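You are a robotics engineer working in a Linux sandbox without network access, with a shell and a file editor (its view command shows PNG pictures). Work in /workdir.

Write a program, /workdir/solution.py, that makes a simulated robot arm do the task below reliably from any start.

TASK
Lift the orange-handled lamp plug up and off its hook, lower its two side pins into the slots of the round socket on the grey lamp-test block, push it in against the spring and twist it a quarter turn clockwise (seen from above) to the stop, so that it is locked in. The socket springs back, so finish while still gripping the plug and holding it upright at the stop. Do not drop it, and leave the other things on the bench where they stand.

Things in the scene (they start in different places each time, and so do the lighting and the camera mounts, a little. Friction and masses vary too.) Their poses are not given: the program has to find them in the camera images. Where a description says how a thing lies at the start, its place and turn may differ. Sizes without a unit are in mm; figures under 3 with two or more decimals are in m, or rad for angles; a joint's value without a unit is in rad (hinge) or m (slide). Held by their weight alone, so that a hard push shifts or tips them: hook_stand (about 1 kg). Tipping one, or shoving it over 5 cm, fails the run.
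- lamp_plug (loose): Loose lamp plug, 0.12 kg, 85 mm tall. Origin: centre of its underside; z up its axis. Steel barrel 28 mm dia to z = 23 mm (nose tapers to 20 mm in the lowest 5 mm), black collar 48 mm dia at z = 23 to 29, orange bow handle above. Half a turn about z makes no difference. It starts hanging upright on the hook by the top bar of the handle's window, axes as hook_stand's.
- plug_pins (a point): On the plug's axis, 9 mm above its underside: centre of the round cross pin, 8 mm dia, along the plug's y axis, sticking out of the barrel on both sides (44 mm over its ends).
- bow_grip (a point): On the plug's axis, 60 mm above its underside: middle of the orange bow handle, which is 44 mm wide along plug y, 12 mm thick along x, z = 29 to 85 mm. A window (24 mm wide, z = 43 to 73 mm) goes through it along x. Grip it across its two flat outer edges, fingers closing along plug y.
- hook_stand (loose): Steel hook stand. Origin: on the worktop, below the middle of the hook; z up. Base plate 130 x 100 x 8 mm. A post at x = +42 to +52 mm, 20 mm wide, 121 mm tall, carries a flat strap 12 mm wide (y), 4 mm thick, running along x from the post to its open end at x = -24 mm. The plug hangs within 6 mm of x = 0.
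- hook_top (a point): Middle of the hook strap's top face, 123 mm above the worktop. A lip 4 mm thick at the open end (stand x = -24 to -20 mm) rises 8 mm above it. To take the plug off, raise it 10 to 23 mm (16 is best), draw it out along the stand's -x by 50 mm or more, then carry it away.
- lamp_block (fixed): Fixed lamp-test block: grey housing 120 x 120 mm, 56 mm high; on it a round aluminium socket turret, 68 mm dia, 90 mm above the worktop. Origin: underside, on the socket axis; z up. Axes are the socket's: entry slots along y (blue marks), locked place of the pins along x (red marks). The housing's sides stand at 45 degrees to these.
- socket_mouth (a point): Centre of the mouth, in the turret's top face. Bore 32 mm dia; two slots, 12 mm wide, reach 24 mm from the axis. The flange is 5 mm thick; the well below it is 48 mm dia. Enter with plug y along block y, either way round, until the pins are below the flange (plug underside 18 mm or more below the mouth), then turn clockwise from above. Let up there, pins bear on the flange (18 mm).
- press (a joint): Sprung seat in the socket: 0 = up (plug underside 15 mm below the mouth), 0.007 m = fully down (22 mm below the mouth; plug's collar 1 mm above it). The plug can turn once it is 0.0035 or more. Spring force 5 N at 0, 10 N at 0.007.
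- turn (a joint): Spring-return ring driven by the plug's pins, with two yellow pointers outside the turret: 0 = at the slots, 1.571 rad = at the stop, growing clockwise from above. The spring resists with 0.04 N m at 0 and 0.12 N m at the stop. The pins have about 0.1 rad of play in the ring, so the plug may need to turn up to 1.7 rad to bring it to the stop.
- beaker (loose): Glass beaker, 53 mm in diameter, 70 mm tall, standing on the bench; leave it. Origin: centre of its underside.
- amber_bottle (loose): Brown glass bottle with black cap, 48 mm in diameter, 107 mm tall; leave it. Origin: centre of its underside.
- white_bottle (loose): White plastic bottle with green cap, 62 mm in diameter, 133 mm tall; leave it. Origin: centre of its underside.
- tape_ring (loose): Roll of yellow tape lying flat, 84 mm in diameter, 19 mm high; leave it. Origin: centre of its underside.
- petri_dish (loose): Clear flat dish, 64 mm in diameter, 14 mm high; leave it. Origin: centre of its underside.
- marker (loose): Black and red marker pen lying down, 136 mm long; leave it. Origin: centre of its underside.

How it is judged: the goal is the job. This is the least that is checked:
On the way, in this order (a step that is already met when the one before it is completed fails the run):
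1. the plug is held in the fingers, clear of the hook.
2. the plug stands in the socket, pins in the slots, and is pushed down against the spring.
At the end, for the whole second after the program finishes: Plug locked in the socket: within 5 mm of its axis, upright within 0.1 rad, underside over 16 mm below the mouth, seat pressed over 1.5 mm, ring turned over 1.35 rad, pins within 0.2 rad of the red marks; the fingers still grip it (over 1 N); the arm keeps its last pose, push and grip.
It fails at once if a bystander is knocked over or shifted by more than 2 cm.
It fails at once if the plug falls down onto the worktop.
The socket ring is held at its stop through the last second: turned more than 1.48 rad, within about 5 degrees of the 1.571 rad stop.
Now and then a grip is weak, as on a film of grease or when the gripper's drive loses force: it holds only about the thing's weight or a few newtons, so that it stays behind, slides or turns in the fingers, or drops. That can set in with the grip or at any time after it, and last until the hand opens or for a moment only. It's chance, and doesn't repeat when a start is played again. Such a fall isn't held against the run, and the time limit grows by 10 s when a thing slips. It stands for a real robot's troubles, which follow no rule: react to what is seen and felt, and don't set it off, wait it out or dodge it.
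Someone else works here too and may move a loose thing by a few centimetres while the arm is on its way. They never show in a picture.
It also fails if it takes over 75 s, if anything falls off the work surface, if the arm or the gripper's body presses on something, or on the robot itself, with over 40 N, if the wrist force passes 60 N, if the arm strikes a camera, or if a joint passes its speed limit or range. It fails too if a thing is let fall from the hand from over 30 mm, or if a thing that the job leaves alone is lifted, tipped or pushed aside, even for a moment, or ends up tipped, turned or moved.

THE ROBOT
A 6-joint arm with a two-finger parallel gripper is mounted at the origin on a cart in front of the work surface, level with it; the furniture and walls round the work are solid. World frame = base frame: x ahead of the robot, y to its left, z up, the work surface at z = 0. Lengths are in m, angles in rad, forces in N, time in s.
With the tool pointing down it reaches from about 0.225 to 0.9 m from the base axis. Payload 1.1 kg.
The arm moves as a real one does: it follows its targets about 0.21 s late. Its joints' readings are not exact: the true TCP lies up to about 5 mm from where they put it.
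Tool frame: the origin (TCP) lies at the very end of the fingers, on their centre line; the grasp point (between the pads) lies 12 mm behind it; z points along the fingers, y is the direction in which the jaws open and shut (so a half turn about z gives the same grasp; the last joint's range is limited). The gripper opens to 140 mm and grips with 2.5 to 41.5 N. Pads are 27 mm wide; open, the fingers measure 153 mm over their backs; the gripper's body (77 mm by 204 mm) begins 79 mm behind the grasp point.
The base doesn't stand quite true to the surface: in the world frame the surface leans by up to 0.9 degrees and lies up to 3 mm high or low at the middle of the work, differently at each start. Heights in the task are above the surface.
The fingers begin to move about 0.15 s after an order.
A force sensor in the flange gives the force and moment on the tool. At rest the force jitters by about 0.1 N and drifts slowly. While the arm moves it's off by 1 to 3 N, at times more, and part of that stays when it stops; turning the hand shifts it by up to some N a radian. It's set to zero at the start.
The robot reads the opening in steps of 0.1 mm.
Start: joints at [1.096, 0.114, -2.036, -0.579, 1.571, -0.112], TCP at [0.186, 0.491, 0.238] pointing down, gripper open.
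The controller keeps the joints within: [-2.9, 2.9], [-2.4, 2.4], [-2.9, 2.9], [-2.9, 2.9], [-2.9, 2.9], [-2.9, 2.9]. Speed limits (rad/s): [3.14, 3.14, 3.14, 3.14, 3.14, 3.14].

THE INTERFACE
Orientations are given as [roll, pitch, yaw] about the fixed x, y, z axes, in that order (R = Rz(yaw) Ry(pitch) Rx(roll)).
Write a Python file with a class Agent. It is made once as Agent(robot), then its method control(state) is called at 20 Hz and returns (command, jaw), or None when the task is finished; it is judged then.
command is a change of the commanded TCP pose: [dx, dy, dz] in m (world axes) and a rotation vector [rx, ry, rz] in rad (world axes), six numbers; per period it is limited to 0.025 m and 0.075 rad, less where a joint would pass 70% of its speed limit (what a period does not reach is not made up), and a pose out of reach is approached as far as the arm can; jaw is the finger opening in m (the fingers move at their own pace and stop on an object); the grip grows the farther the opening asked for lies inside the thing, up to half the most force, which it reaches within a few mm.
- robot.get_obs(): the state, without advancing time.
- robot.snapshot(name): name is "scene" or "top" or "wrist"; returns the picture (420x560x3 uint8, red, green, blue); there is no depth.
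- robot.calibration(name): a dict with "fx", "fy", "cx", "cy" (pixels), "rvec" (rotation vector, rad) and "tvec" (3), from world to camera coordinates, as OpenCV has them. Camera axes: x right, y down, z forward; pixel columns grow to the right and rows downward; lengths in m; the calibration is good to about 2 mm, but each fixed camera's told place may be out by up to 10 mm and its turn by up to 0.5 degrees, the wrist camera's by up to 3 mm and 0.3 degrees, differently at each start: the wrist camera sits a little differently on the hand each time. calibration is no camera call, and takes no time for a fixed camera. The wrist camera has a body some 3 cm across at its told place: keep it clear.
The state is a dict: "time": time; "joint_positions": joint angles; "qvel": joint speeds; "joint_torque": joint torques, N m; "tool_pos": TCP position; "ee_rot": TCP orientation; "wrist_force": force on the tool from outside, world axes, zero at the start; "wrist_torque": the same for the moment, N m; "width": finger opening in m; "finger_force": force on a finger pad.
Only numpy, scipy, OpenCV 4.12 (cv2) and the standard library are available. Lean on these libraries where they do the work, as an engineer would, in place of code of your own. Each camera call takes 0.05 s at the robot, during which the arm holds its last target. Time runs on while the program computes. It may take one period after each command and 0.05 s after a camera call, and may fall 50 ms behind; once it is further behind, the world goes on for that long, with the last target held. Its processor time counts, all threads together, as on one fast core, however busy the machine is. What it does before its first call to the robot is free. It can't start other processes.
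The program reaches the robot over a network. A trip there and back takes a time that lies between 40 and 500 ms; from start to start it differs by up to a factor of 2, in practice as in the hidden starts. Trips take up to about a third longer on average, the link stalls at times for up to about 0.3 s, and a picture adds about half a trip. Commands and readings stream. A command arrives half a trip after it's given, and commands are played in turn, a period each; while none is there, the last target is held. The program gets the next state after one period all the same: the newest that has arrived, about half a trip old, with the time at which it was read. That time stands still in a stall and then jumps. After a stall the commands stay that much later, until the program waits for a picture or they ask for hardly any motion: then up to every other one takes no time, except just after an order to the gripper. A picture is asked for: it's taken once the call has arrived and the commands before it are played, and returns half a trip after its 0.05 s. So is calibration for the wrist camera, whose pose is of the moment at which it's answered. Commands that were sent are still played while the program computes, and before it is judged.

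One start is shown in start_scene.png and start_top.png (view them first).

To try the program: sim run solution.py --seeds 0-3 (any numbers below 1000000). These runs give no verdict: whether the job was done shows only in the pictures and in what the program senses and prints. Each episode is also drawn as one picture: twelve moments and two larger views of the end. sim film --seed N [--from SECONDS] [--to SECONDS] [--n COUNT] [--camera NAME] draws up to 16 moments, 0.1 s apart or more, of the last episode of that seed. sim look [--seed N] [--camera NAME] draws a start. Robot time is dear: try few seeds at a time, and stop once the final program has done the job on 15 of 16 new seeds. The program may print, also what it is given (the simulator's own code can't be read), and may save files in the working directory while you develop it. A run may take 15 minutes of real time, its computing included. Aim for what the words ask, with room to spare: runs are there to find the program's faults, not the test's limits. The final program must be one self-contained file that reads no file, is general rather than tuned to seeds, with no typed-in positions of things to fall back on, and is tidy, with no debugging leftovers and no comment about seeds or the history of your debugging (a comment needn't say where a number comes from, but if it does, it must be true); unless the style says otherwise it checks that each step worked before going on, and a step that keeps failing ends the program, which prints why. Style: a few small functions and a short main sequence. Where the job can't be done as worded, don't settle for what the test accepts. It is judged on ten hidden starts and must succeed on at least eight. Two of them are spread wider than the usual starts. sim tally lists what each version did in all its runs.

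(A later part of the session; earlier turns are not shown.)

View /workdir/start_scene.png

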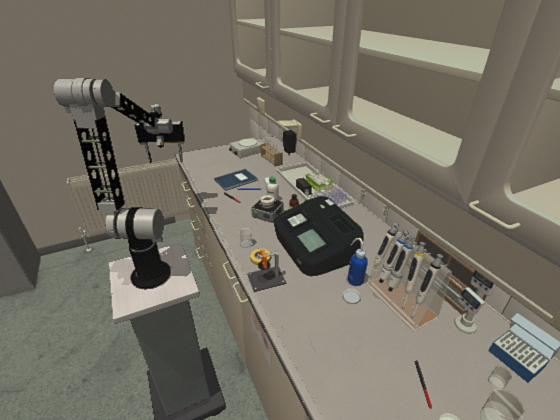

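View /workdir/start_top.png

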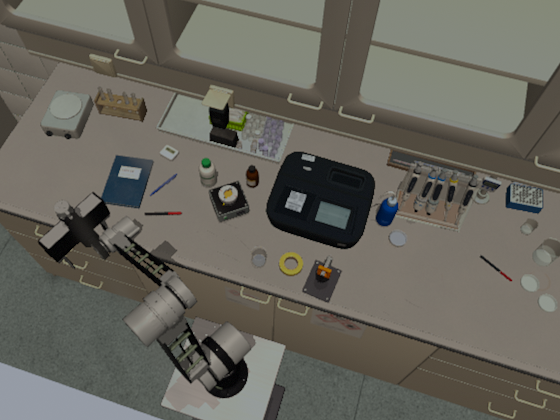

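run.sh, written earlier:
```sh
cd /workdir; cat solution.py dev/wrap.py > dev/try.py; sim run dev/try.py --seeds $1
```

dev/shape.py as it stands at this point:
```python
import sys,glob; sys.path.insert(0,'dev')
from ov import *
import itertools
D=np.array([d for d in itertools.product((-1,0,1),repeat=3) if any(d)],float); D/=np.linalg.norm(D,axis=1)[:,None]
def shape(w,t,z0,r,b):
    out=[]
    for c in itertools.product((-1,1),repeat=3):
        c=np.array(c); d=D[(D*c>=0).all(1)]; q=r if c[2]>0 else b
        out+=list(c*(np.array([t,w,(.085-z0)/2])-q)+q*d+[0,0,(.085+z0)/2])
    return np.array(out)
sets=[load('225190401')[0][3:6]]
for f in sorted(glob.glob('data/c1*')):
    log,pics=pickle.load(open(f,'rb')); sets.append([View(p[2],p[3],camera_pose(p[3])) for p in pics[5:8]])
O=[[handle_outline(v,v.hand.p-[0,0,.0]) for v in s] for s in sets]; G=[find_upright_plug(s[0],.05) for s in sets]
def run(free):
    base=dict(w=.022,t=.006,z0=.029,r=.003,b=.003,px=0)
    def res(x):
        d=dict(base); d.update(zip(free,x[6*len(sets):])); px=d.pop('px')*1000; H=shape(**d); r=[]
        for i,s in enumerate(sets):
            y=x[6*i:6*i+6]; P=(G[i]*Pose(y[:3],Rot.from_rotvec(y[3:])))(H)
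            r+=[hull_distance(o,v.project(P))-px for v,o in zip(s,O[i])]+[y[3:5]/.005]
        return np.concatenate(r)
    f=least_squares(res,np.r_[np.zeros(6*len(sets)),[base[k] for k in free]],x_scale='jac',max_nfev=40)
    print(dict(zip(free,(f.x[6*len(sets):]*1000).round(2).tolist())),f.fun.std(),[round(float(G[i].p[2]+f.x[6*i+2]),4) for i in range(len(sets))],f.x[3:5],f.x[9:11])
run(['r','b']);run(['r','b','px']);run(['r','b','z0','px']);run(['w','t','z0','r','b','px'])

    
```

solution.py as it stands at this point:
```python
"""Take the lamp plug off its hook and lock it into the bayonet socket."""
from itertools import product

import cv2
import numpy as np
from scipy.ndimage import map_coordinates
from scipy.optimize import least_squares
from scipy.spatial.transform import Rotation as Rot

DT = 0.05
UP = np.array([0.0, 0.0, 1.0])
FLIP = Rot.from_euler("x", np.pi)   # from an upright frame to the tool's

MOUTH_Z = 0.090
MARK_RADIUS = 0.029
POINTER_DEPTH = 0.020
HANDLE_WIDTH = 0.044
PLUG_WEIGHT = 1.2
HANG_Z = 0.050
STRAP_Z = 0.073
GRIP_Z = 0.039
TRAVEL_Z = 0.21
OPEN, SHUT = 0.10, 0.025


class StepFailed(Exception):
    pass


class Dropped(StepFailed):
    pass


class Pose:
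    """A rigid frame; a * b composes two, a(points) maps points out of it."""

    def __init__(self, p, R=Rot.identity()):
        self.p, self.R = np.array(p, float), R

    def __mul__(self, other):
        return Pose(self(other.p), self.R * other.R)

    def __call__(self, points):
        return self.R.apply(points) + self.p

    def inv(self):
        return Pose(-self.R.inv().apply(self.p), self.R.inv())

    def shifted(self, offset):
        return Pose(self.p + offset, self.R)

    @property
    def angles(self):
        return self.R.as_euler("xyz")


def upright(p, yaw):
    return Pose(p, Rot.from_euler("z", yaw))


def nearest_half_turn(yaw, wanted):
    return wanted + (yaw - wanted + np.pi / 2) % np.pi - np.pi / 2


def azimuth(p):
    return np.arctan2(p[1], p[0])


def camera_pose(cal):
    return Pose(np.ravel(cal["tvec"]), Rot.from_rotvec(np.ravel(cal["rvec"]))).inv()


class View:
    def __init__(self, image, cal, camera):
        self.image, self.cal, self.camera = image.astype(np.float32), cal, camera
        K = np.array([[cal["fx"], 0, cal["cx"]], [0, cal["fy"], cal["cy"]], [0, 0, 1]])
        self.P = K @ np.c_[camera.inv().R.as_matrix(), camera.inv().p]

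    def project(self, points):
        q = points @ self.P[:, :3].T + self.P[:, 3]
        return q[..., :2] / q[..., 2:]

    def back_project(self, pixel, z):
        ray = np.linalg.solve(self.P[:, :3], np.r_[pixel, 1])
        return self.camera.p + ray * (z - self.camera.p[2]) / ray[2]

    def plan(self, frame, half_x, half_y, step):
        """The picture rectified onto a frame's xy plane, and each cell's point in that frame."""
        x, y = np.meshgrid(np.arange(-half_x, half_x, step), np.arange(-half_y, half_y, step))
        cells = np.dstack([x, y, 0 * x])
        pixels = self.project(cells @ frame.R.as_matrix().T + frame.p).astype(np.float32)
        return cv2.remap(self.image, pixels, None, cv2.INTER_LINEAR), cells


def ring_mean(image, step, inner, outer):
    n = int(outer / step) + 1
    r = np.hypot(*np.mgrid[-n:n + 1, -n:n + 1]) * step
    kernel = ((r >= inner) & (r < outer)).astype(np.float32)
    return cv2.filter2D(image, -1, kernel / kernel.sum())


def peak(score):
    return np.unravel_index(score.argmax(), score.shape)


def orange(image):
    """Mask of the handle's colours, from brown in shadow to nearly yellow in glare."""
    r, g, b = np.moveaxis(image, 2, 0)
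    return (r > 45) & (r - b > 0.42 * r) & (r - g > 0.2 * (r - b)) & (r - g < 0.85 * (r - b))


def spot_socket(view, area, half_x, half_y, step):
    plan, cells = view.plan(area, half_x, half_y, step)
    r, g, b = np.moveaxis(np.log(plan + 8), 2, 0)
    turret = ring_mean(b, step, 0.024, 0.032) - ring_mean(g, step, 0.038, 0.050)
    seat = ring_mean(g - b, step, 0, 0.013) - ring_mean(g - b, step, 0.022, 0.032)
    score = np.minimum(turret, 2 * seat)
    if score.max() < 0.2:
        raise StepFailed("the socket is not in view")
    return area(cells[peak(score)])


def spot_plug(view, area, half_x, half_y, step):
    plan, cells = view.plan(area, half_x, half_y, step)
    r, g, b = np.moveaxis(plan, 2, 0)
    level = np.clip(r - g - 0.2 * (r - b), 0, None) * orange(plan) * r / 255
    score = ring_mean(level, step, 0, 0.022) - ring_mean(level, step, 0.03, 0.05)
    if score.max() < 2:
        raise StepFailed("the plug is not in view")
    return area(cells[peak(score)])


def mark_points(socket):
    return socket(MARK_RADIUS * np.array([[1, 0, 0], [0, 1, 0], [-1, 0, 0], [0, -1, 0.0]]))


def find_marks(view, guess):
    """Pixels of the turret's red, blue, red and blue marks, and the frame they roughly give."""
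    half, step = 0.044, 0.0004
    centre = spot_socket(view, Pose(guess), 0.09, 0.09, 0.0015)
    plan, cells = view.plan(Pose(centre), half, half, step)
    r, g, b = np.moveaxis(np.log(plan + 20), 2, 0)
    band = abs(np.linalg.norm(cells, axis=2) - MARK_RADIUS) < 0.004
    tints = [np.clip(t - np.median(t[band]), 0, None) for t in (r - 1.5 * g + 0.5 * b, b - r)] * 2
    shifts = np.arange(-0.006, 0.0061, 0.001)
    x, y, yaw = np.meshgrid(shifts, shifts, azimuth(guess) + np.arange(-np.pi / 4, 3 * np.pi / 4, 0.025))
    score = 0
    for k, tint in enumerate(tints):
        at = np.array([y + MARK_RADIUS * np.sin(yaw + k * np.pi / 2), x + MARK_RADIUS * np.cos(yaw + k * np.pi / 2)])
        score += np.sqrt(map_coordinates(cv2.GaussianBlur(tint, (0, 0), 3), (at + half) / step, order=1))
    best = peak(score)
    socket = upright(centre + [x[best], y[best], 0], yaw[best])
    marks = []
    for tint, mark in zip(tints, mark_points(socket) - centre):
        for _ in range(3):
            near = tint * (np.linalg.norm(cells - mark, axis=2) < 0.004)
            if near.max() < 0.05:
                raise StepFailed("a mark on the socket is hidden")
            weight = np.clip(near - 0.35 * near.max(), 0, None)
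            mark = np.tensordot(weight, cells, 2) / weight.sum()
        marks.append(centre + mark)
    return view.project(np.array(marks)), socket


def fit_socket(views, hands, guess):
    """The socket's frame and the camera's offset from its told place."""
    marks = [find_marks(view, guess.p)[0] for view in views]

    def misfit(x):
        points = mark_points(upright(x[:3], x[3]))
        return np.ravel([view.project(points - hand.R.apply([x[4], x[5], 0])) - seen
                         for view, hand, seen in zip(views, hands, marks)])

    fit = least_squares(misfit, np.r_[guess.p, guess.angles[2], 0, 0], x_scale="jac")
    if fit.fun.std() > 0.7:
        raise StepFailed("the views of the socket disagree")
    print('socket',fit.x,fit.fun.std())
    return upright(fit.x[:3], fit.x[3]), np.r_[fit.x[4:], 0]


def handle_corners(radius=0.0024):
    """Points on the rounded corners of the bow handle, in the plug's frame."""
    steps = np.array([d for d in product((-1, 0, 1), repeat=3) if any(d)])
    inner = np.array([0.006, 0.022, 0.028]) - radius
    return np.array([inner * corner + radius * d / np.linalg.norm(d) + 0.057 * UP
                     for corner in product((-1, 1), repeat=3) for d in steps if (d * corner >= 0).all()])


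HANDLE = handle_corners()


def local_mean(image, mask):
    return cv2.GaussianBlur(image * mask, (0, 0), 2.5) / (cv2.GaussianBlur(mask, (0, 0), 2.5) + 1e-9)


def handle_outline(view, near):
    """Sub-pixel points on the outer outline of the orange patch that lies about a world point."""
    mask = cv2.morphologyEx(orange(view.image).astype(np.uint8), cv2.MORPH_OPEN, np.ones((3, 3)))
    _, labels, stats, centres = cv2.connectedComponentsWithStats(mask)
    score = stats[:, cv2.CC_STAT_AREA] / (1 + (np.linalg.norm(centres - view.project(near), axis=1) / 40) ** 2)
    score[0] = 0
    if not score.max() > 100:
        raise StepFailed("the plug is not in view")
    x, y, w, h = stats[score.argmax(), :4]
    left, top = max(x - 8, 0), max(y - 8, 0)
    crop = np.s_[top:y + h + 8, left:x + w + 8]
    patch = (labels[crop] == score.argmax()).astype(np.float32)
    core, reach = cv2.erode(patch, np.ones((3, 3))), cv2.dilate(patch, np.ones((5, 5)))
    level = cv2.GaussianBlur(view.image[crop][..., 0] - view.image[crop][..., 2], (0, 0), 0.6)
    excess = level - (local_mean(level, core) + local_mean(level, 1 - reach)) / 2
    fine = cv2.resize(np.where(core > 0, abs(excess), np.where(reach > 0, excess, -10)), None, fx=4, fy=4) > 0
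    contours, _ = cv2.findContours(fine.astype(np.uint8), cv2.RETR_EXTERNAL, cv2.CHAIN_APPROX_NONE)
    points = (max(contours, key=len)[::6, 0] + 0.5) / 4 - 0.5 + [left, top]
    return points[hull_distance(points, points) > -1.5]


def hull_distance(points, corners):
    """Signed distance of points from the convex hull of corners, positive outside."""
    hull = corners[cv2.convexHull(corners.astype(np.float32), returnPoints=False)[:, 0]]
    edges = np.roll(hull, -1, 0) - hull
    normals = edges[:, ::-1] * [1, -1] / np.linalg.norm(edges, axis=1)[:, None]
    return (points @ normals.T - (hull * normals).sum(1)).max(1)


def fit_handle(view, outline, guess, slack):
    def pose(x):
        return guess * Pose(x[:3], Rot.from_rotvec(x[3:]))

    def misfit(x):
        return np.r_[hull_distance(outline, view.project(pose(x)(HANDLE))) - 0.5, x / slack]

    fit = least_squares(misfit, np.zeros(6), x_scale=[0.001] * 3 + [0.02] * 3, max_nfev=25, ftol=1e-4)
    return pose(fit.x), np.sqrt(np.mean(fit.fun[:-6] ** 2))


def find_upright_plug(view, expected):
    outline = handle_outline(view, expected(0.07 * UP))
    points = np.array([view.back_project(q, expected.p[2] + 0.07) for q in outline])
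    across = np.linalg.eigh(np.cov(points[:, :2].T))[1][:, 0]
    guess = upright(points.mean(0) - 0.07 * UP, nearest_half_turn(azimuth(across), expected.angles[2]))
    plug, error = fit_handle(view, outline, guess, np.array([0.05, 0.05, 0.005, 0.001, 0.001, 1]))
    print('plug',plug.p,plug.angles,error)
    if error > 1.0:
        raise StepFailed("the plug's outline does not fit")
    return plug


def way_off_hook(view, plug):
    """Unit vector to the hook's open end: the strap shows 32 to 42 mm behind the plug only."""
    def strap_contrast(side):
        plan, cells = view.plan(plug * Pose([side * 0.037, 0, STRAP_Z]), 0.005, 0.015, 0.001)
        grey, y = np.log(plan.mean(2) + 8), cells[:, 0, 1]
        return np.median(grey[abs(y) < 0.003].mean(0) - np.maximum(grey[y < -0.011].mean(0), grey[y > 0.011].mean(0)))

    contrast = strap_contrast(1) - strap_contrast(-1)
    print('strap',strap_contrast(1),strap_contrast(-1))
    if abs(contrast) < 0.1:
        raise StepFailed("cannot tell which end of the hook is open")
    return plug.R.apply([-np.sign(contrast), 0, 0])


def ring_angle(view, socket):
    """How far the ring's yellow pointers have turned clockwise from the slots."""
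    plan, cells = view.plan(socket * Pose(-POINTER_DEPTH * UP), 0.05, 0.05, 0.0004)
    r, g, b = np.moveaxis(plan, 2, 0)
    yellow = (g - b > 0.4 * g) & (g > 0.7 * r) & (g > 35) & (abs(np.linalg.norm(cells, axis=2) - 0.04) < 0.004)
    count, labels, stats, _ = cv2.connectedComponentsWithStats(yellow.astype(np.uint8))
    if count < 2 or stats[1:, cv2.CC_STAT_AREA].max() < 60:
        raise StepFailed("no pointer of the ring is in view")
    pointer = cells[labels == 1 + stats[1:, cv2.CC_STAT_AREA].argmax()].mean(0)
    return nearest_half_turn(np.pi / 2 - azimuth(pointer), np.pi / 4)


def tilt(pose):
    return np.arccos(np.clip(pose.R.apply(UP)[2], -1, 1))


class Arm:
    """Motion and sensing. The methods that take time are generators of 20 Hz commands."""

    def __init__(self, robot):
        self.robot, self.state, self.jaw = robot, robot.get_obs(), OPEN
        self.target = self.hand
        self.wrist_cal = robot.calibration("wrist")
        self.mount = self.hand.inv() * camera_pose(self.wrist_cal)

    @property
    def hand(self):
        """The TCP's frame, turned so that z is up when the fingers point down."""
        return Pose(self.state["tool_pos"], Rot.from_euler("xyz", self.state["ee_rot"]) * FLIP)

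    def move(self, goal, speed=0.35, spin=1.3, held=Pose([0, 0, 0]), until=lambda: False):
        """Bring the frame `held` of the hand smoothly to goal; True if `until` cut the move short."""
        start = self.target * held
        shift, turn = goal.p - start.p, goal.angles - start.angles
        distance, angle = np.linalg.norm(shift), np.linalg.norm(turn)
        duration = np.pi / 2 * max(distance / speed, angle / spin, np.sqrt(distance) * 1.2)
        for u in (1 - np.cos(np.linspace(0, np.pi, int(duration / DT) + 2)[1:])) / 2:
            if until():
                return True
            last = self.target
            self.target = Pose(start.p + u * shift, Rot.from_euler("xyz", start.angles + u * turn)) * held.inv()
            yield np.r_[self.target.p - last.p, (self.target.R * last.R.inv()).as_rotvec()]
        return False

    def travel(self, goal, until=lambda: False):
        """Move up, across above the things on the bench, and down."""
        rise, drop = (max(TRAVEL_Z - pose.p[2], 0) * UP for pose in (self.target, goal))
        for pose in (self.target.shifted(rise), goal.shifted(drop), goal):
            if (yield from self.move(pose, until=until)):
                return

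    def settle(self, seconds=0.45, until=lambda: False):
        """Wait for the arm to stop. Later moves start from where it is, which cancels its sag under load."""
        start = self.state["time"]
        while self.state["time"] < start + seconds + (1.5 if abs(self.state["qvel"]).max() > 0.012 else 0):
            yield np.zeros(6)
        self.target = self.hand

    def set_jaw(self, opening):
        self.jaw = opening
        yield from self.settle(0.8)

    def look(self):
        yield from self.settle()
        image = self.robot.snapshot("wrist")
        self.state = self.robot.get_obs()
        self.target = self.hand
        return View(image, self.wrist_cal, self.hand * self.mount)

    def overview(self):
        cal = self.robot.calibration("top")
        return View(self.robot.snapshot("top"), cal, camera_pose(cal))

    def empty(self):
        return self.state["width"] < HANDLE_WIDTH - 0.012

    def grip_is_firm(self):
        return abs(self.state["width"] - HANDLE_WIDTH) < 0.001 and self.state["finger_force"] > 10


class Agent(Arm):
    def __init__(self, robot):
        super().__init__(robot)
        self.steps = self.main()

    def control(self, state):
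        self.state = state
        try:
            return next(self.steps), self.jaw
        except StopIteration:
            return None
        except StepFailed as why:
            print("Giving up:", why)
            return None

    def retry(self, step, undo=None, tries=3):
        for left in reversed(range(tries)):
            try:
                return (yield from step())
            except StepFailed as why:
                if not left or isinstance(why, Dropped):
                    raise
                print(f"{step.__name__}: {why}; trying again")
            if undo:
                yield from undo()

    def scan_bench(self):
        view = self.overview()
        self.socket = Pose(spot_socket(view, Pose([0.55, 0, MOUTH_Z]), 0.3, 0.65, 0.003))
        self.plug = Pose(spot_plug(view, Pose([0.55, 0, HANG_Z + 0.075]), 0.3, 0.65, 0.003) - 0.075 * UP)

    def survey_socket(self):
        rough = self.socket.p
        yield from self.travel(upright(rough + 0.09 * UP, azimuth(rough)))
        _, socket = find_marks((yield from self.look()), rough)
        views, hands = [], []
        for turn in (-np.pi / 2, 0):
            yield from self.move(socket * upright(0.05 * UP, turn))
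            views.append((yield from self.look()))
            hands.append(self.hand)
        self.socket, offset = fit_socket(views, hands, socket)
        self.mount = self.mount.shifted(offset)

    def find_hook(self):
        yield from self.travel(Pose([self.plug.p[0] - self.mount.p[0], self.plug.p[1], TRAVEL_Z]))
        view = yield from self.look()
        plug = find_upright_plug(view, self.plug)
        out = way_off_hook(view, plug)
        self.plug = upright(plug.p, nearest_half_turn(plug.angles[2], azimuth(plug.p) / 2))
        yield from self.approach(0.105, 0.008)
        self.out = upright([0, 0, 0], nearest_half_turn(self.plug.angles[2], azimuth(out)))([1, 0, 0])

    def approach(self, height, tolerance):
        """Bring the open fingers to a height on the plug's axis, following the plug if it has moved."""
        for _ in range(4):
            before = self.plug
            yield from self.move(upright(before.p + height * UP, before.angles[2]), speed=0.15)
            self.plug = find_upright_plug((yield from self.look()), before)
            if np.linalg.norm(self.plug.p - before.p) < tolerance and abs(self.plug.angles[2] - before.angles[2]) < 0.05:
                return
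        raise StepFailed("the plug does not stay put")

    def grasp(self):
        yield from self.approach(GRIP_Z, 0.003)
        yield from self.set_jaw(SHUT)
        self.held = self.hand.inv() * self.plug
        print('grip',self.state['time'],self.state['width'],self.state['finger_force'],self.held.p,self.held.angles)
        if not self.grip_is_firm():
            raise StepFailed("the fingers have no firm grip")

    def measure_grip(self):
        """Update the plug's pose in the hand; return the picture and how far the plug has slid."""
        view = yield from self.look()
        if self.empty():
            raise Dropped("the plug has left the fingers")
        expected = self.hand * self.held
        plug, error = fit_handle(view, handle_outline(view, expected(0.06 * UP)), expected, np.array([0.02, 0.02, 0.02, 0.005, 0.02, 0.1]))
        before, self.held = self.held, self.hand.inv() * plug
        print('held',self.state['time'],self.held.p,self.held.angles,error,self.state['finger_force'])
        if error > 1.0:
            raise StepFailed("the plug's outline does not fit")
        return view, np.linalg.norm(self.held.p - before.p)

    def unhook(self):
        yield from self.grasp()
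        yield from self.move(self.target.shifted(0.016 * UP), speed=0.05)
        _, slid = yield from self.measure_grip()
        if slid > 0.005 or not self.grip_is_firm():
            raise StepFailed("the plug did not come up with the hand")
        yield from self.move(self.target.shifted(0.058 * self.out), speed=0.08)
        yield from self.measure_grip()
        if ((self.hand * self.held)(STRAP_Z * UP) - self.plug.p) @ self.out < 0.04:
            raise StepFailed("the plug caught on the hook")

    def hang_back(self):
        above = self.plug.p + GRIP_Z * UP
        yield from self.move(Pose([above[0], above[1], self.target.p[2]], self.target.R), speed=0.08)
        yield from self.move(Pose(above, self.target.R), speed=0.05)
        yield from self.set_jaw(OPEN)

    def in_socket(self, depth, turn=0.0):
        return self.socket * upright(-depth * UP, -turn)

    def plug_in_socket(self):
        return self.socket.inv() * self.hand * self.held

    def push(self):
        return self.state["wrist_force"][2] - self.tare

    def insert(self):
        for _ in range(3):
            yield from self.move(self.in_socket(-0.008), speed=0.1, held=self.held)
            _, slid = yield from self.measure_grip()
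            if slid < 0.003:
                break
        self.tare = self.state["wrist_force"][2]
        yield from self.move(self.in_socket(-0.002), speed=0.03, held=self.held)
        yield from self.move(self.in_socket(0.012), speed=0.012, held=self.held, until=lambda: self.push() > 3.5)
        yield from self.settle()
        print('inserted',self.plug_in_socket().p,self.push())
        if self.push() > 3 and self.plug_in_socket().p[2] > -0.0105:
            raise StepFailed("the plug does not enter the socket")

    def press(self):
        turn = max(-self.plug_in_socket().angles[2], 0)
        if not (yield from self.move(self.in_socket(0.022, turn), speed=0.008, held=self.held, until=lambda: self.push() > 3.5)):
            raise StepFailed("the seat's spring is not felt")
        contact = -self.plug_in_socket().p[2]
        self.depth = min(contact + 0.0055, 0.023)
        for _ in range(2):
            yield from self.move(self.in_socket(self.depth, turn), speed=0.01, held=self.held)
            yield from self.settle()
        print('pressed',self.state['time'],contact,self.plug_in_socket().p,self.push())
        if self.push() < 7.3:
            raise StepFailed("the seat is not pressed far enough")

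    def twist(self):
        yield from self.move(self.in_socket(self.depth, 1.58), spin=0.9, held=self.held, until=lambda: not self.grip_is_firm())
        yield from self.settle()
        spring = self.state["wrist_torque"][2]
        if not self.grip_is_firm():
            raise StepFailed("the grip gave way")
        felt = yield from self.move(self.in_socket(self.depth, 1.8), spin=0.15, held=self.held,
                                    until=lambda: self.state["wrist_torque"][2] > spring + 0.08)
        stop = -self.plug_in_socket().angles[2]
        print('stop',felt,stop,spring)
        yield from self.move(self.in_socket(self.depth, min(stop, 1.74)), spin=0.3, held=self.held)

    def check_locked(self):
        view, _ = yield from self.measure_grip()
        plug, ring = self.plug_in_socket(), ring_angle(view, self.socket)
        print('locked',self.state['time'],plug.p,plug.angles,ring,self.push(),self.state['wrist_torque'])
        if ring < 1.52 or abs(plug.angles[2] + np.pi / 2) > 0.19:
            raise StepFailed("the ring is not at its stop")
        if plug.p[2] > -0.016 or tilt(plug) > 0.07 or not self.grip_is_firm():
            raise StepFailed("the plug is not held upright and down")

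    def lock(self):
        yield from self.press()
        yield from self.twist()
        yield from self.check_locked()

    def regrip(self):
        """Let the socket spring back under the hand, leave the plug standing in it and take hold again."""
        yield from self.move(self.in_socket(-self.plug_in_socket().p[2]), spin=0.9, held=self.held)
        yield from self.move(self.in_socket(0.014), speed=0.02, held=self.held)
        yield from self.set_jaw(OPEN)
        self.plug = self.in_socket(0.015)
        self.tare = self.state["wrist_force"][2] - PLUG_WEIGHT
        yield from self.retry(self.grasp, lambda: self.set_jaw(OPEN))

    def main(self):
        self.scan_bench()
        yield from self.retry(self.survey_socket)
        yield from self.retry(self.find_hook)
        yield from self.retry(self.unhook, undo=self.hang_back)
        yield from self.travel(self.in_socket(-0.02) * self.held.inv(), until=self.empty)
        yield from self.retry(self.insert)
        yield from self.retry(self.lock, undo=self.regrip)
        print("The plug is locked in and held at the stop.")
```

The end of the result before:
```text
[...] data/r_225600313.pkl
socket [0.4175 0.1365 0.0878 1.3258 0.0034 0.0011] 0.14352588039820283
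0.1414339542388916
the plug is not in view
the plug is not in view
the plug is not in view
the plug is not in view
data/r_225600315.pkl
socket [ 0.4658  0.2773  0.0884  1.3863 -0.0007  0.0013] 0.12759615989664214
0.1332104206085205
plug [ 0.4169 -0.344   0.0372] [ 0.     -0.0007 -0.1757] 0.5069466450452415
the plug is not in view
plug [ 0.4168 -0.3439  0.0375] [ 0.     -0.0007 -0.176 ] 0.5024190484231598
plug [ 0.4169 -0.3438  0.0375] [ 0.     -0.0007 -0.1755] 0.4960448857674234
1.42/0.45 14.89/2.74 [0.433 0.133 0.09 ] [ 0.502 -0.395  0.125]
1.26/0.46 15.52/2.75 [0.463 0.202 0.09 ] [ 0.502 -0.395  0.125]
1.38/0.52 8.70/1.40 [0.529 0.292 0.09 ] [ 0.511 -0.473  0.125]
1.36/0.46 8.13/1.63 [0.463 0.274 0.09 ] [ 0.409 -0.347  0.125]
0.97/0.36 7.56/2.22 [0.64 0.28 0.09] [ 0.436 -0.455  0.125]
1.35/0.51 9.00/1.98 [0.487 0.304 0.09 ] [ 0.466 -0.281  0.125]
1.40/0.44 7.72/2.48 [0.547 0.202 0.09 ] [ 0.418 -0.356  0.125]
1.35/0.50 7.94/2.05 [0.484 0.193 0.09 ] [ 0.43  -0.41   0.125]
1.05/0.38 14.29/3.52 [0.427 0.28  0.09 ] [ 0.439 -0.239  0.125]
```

```bash
cd /workdir; python3 - <<'E'
s=open('dev/shape.py').read()
s=s.replace("G=[find_upright_plug(s[0],.05) for s in sets]","G=[find_upright_plug(s[0],Pose(q)) for s,q in zip(sets,Q)]").replace("O=[[handle_outline(v,v.hand.p-[0,0,.0]) for v in s] for s in sets]","Q=[[.417,-.416,.05],[.415,-.414,.05],[.52,-.406,.05],[.488,-.392,.04]]; O=[[handle_outline(v,np.add(q,.07*UP)) for v in s] for s,q in zip(sets,Q)]")
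open('dev/shape.py','w').write(s)
E
python3 dev/shape.py
```

```text
plug [ 0.4191 -0.4156  0.0439] [ 0.     -0.0006 -0.552 ] 0.46427093740310355
plug [ 0.4125 -0.4145  0.0397] [ 0.      0.0005 -0.5486] 0.4892392667791459
plug [ 0.5188 -0.4063  0.0407] [ 0.0002  0.0003 -0.291 ] 0.3799529643598084
plug [ 0.4876 -0.3922  0.0337] [ 0.0001  0.0003 -0.4136] 0.3563228276968478
{'r': 1.98, 'b': 2.28} 0.483527124746654 [0.0489, 0.0481, 0.0452, 0.0382] [-0.0088  0.0054] [-0.0072  0.0074]
{'r': 2.07, 'b': 2.41, 'px': 0.06} 0.4827653858260548 [0.0489, 0.048, 0.0452, 0.0382] [-0.0087  0.0049] [-0.0076  0.0072]
{'r': 1.98, 'b': 2.17, 'z0': 29.88, 'px': 0.07} 0.4791077695362964 [0.0487, 0.0479, 0.045, 0.0379] [-0.0095  0.0023] [-0.0076  0.0066]
{'w': 22.01, 't': 5.81, 'z0': 29.3, 'r': 2.02, 'b': 2.21, 'px': 0.19} 0.4696086538221414 [0.0489, 0.0482, 0.0451, 0.038] [-0.0087  0.0029] [-0.0089  0.0074]
```

```bash
cd /workdir; sed -i 's/radius=0.0024/radius=0.0021/; s/(HANDLE))) - 0.5, x/(HANDLE))), x/' solution.py; bash dev/run.sh 2-5
```

```text
seed 2: ran (38.91 s, 0.06 s of it while the program computed)
  peaks (forces smoothed over 0.04 s; joint_speed as a share of its limit): {'wrist_N': 8.16, 'joint_speed': 0.4}
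  printed:
    id 25924_872
    socket [0.4175 0.1365 0.0868 1.3264 0.0037 0.0012] 0.10802325148822534
    plug [ 0.4931 -0.391   0.0428] [-0.      0.0004 -0.4152] 0.411966980710415
    strap 0.6226115 -0.02605462
    plug [ 0.4928 -0.3909  0.04  ] [ 0.0002 -0.0002 -0.4106] 0.26943875679997326
    plug [ 0.4926 -0.3907  0.0397] [ 0.0005 -0.0005 -0.4125] 0.2560331234456084
    grip 17.0583 0.04392 20.685932636260986 [-0.0002  0.0001 -0.0392] [ 0.0004 -0.0005 -0.0019]
    held 18.45 [ 0.0005  0.0002 -0.0371] [ 0.0004  0.0067 -0.0016] 0.2665303432730464 20.684207752346992
    held 20.6083 [ 0.0004  0.0002 -0.0371] [ 0.0001  0.0086 -0.    ] 0.22949701449638782 20.684065204113722
    held 25.2667 [ 0.001   0.0002 -0.0364] [ 0.0008  0.0005 -0.0016] 0.19235973404936035 20.683075301349163
    inserted [-0.0001  0.0001 -0.012 ] 0.45736756903684517
    pressed 30.4333 0.013713967253125736 [ 0.0004 -0.0009 -0.0188] 8.53117905511208
    stop True 1.7191799055109969 0.0892749527938728
    held 37.175 [ 0.0015  0.0002 -0.0367] [ 0.0001 -0.008   0.0113] 0.24629801076921182 20.71344031020999
    locked 37.175 [-0.0002 -0.0005 -0.0198] [ 0.0005 -0.0095 -1.7085] 1.5741324925540519 8.172555050685792 [-0.305  -0.7066  0.0805]
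    The plug is locked in and held at the stop.
seed 3: ran (38.26 s, 0.07 s of it while the program computed)
  peaks (forces smoothed over 0.04 s; joint_speed as a share of its limit): {'wrist_N': 7.92, 'joint_speed': 0.4}
  printed:
    id 25924_865
    socket [0.4461 0.2094 0.0856 1.5833 0.0015 0.0004] 0.07465632873306102
    plug [ 0.5119 -0.3827  0.0436] [ 0.0001 -0.     -0.0266] 0.3825572337798135
    strap 0.6390438 -0.0006135702
    plug [ 0.5129 -0.3833  0.0441] [ 0.0002 -0.0006 -0.0202] 0.3572782841835009
    plug [ 0.5125 -0.3836  0.0436] [ 0.0008 -0.0019 -0.0159] 0.5446922089026903
    grip 16.4333 0.04392 20.731351375579834 [-0.0004 -0.0003 -0.0394] [ 0.0008 -0.0021  0.0041]
    held 17.8167 [ 0.0006 -0.     -0.0383] [ 0.0035 -0.009   0.005 ] 0.2722846280829119 20.731329023838043
    held 19.75 [ 0.0006 -0.     -0.0385] [ 0.0038 -0.0089  0.0032] 0.23744284143133665 20.73137104511261
    held 24.8667 [ 0.0005  0.     -0.0386] [ 0.0043 -0.0078 -0.0015] 0.23259218660712494 20.731801092624664
    inserted [-0.      0.     -0.0121] -0.34350205737528094
    pressed 30.2083 0.01449023702129082 [ 0.0003 -0.001  -0.0194] 8.55052454536689
    stop True 1.7179487918501017 0.10657996585138003
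    held 36.575 [ 0.0009  0.     -0.0384] [ 0.0039 -0.0141 -0.0027] 0.2229286644310736 20.73021948337555
    locked 36.575 [-0.0005 -0.0007 -0.02  ] [ 0.0024 -0.0063 -1.7226] 1.567254428973225 8.324290642404238 [-0.156  -0.5798  0.2126]
    The plug is locked in and held at the stop.
seed 4: ran (38.53 s, 0.06 s of it while the program computed)
  peaks (forces smoothed over 0.04 s; joint_speed as a share of its limit): {'wrist_N': 7.62, 'joint_speed': 0.4}
  printed:
    id 25924_719
    socket [0.5489 0.283  0.0883 1.4514 0.0007 0.0005] 0.10337495982881963
    plug [ 0.5271 -0.4741  0.05  ] [-0.      0.0004  0.0425] 0.3950004612599825
    strap 0.65133166 -0.0051198006
    plug [ 0.5264 -0.4749  0.0472] [0.     0.0004 0.0432] 0.25917799188095847
    plug [ 0.5261 -0.4751  0.0474] [-0.0002  0.0007  0.0479] 0.2735299542450164
    grip 16.8167 0.04392 20.75014293193817 [-0.0004 -0.0002 -0.0385] [-0.0003  0.0004  0.0044]
    held 18.0333 [-0.0002  0.0001 -0.0364] [0.0008 0.0132 0.0049] 0.1992863079556624 20.749612748622894
    held 19.9333 [-0.0002  0.0001 -0.0364] [0.0008 0.0153 0.0058] 0.1814989574673402 20.750166177749634
    held 25.5583 [-0.0001  0.0001 -0.0364] [0.0008 0.0143 0.0027] 0.1985552974537212 20.75015366077423
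    inserted [ 0.      0.0001 -0.0122] 0.27503263470155925
    pressed 30.9583 0.01568970831997027 [ 0.0005 -0.0008 -0.0205] 7.67558262536159
    stop True 1.7197805377884325 0.0728249281359647
    held 36.9833 [-0.0001 -0.     -0.0363] [-0.001   0.0131 -0.0042] 0.2581140276347983 20.750336945056915
    locked 36.9833 [-0.0009 -0.0001 -0.0214] [-0.0017 -0.0023 -1.7294] 1.5844571957611908 8.150849973733402 [-0.0927 -0.1605  0.1595]
    The plug is locked in and held at the stop.
seed 5: ran (37.83 s, 0.06 s of it while the program computed)
  peaks (forces smoothed over 0.04 s; joint_speed as a share of its limit): {'wrist_N': 7.5, 'joint_speed': 0.4}
  printed:
    id 25924_113
    socket [ 0.4659  0.2773  0.0887  1.3858 -0.0008  0.0012] 0.12378856811345831
    plug [ 0.4165 -0.3443  0.0427] [-0.     -0.0001 -0.1786] 0.419709896209144
    strap 0.74608445 0.0016057491
    plug [ 0.4156 -0.344   0.037 ] [ 0.0003  0.0002 -0.1739] 0.27978327830668576
    plug [ 0.4155 -0.3441  0.0384] [ 0.001  -0.0007 -0.1659] 0.39491825602612035
    grip 16.4417 0.04392 20.657425671815872 [-0.0002 -0.0002 -0.0375] [ 0.001  -0.0008  0.0077]
    held 17.7 [ 0.0005  0.0002 -0.0353] [0.0043 0.0077 0.0023] 0.2990540061872618 20.654568672180176
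    held 19.5417 [ 0.0007  0.0003 -0.035 ] [0.0059 0.0041 0.0094] 0.2634474516241266 20.65450184047222
    held 24.5583 [ 0.0004  0.0003 -0.0352] [0.0057 0.0092 0.0049] 0.2600678068176898 20.65509505569935
    inserted [-0.0001  0.0001 -0.0122] 0.25296209041314976
    pressed 29.9 0.015205481214714052 [ 0.0006 -0.0008 -0.0203] 8.571440335488036
    stop True 1.720281546677544 -0.030353857890023678
    held 36.2333 [ 0.001   0.0003 -0.0352] [ 0.0047 -0.0008  0.0002] 0.32229993636421295 20.687831081449986
    locked 36.2333 [-0.0006 -0.0002 -0.021 ] [-0.0017 -0.0089 -1.7269] 1.5783953256201735 8.233910267783386 [-0.0989 -0.2727  0.0168]
    The plug is locked in and held at the stop.
seed 2 drawn, picture: /workdir/pics/film_15_2.png
seed 3 drawn, picture: /workdir/pics/film_15_3.png
seed 4 drawn, picture: /workdir/pics/film_15_4.png
seed 5 drawn, picture: /workdir/pics/film_15_5.png
4 run
```

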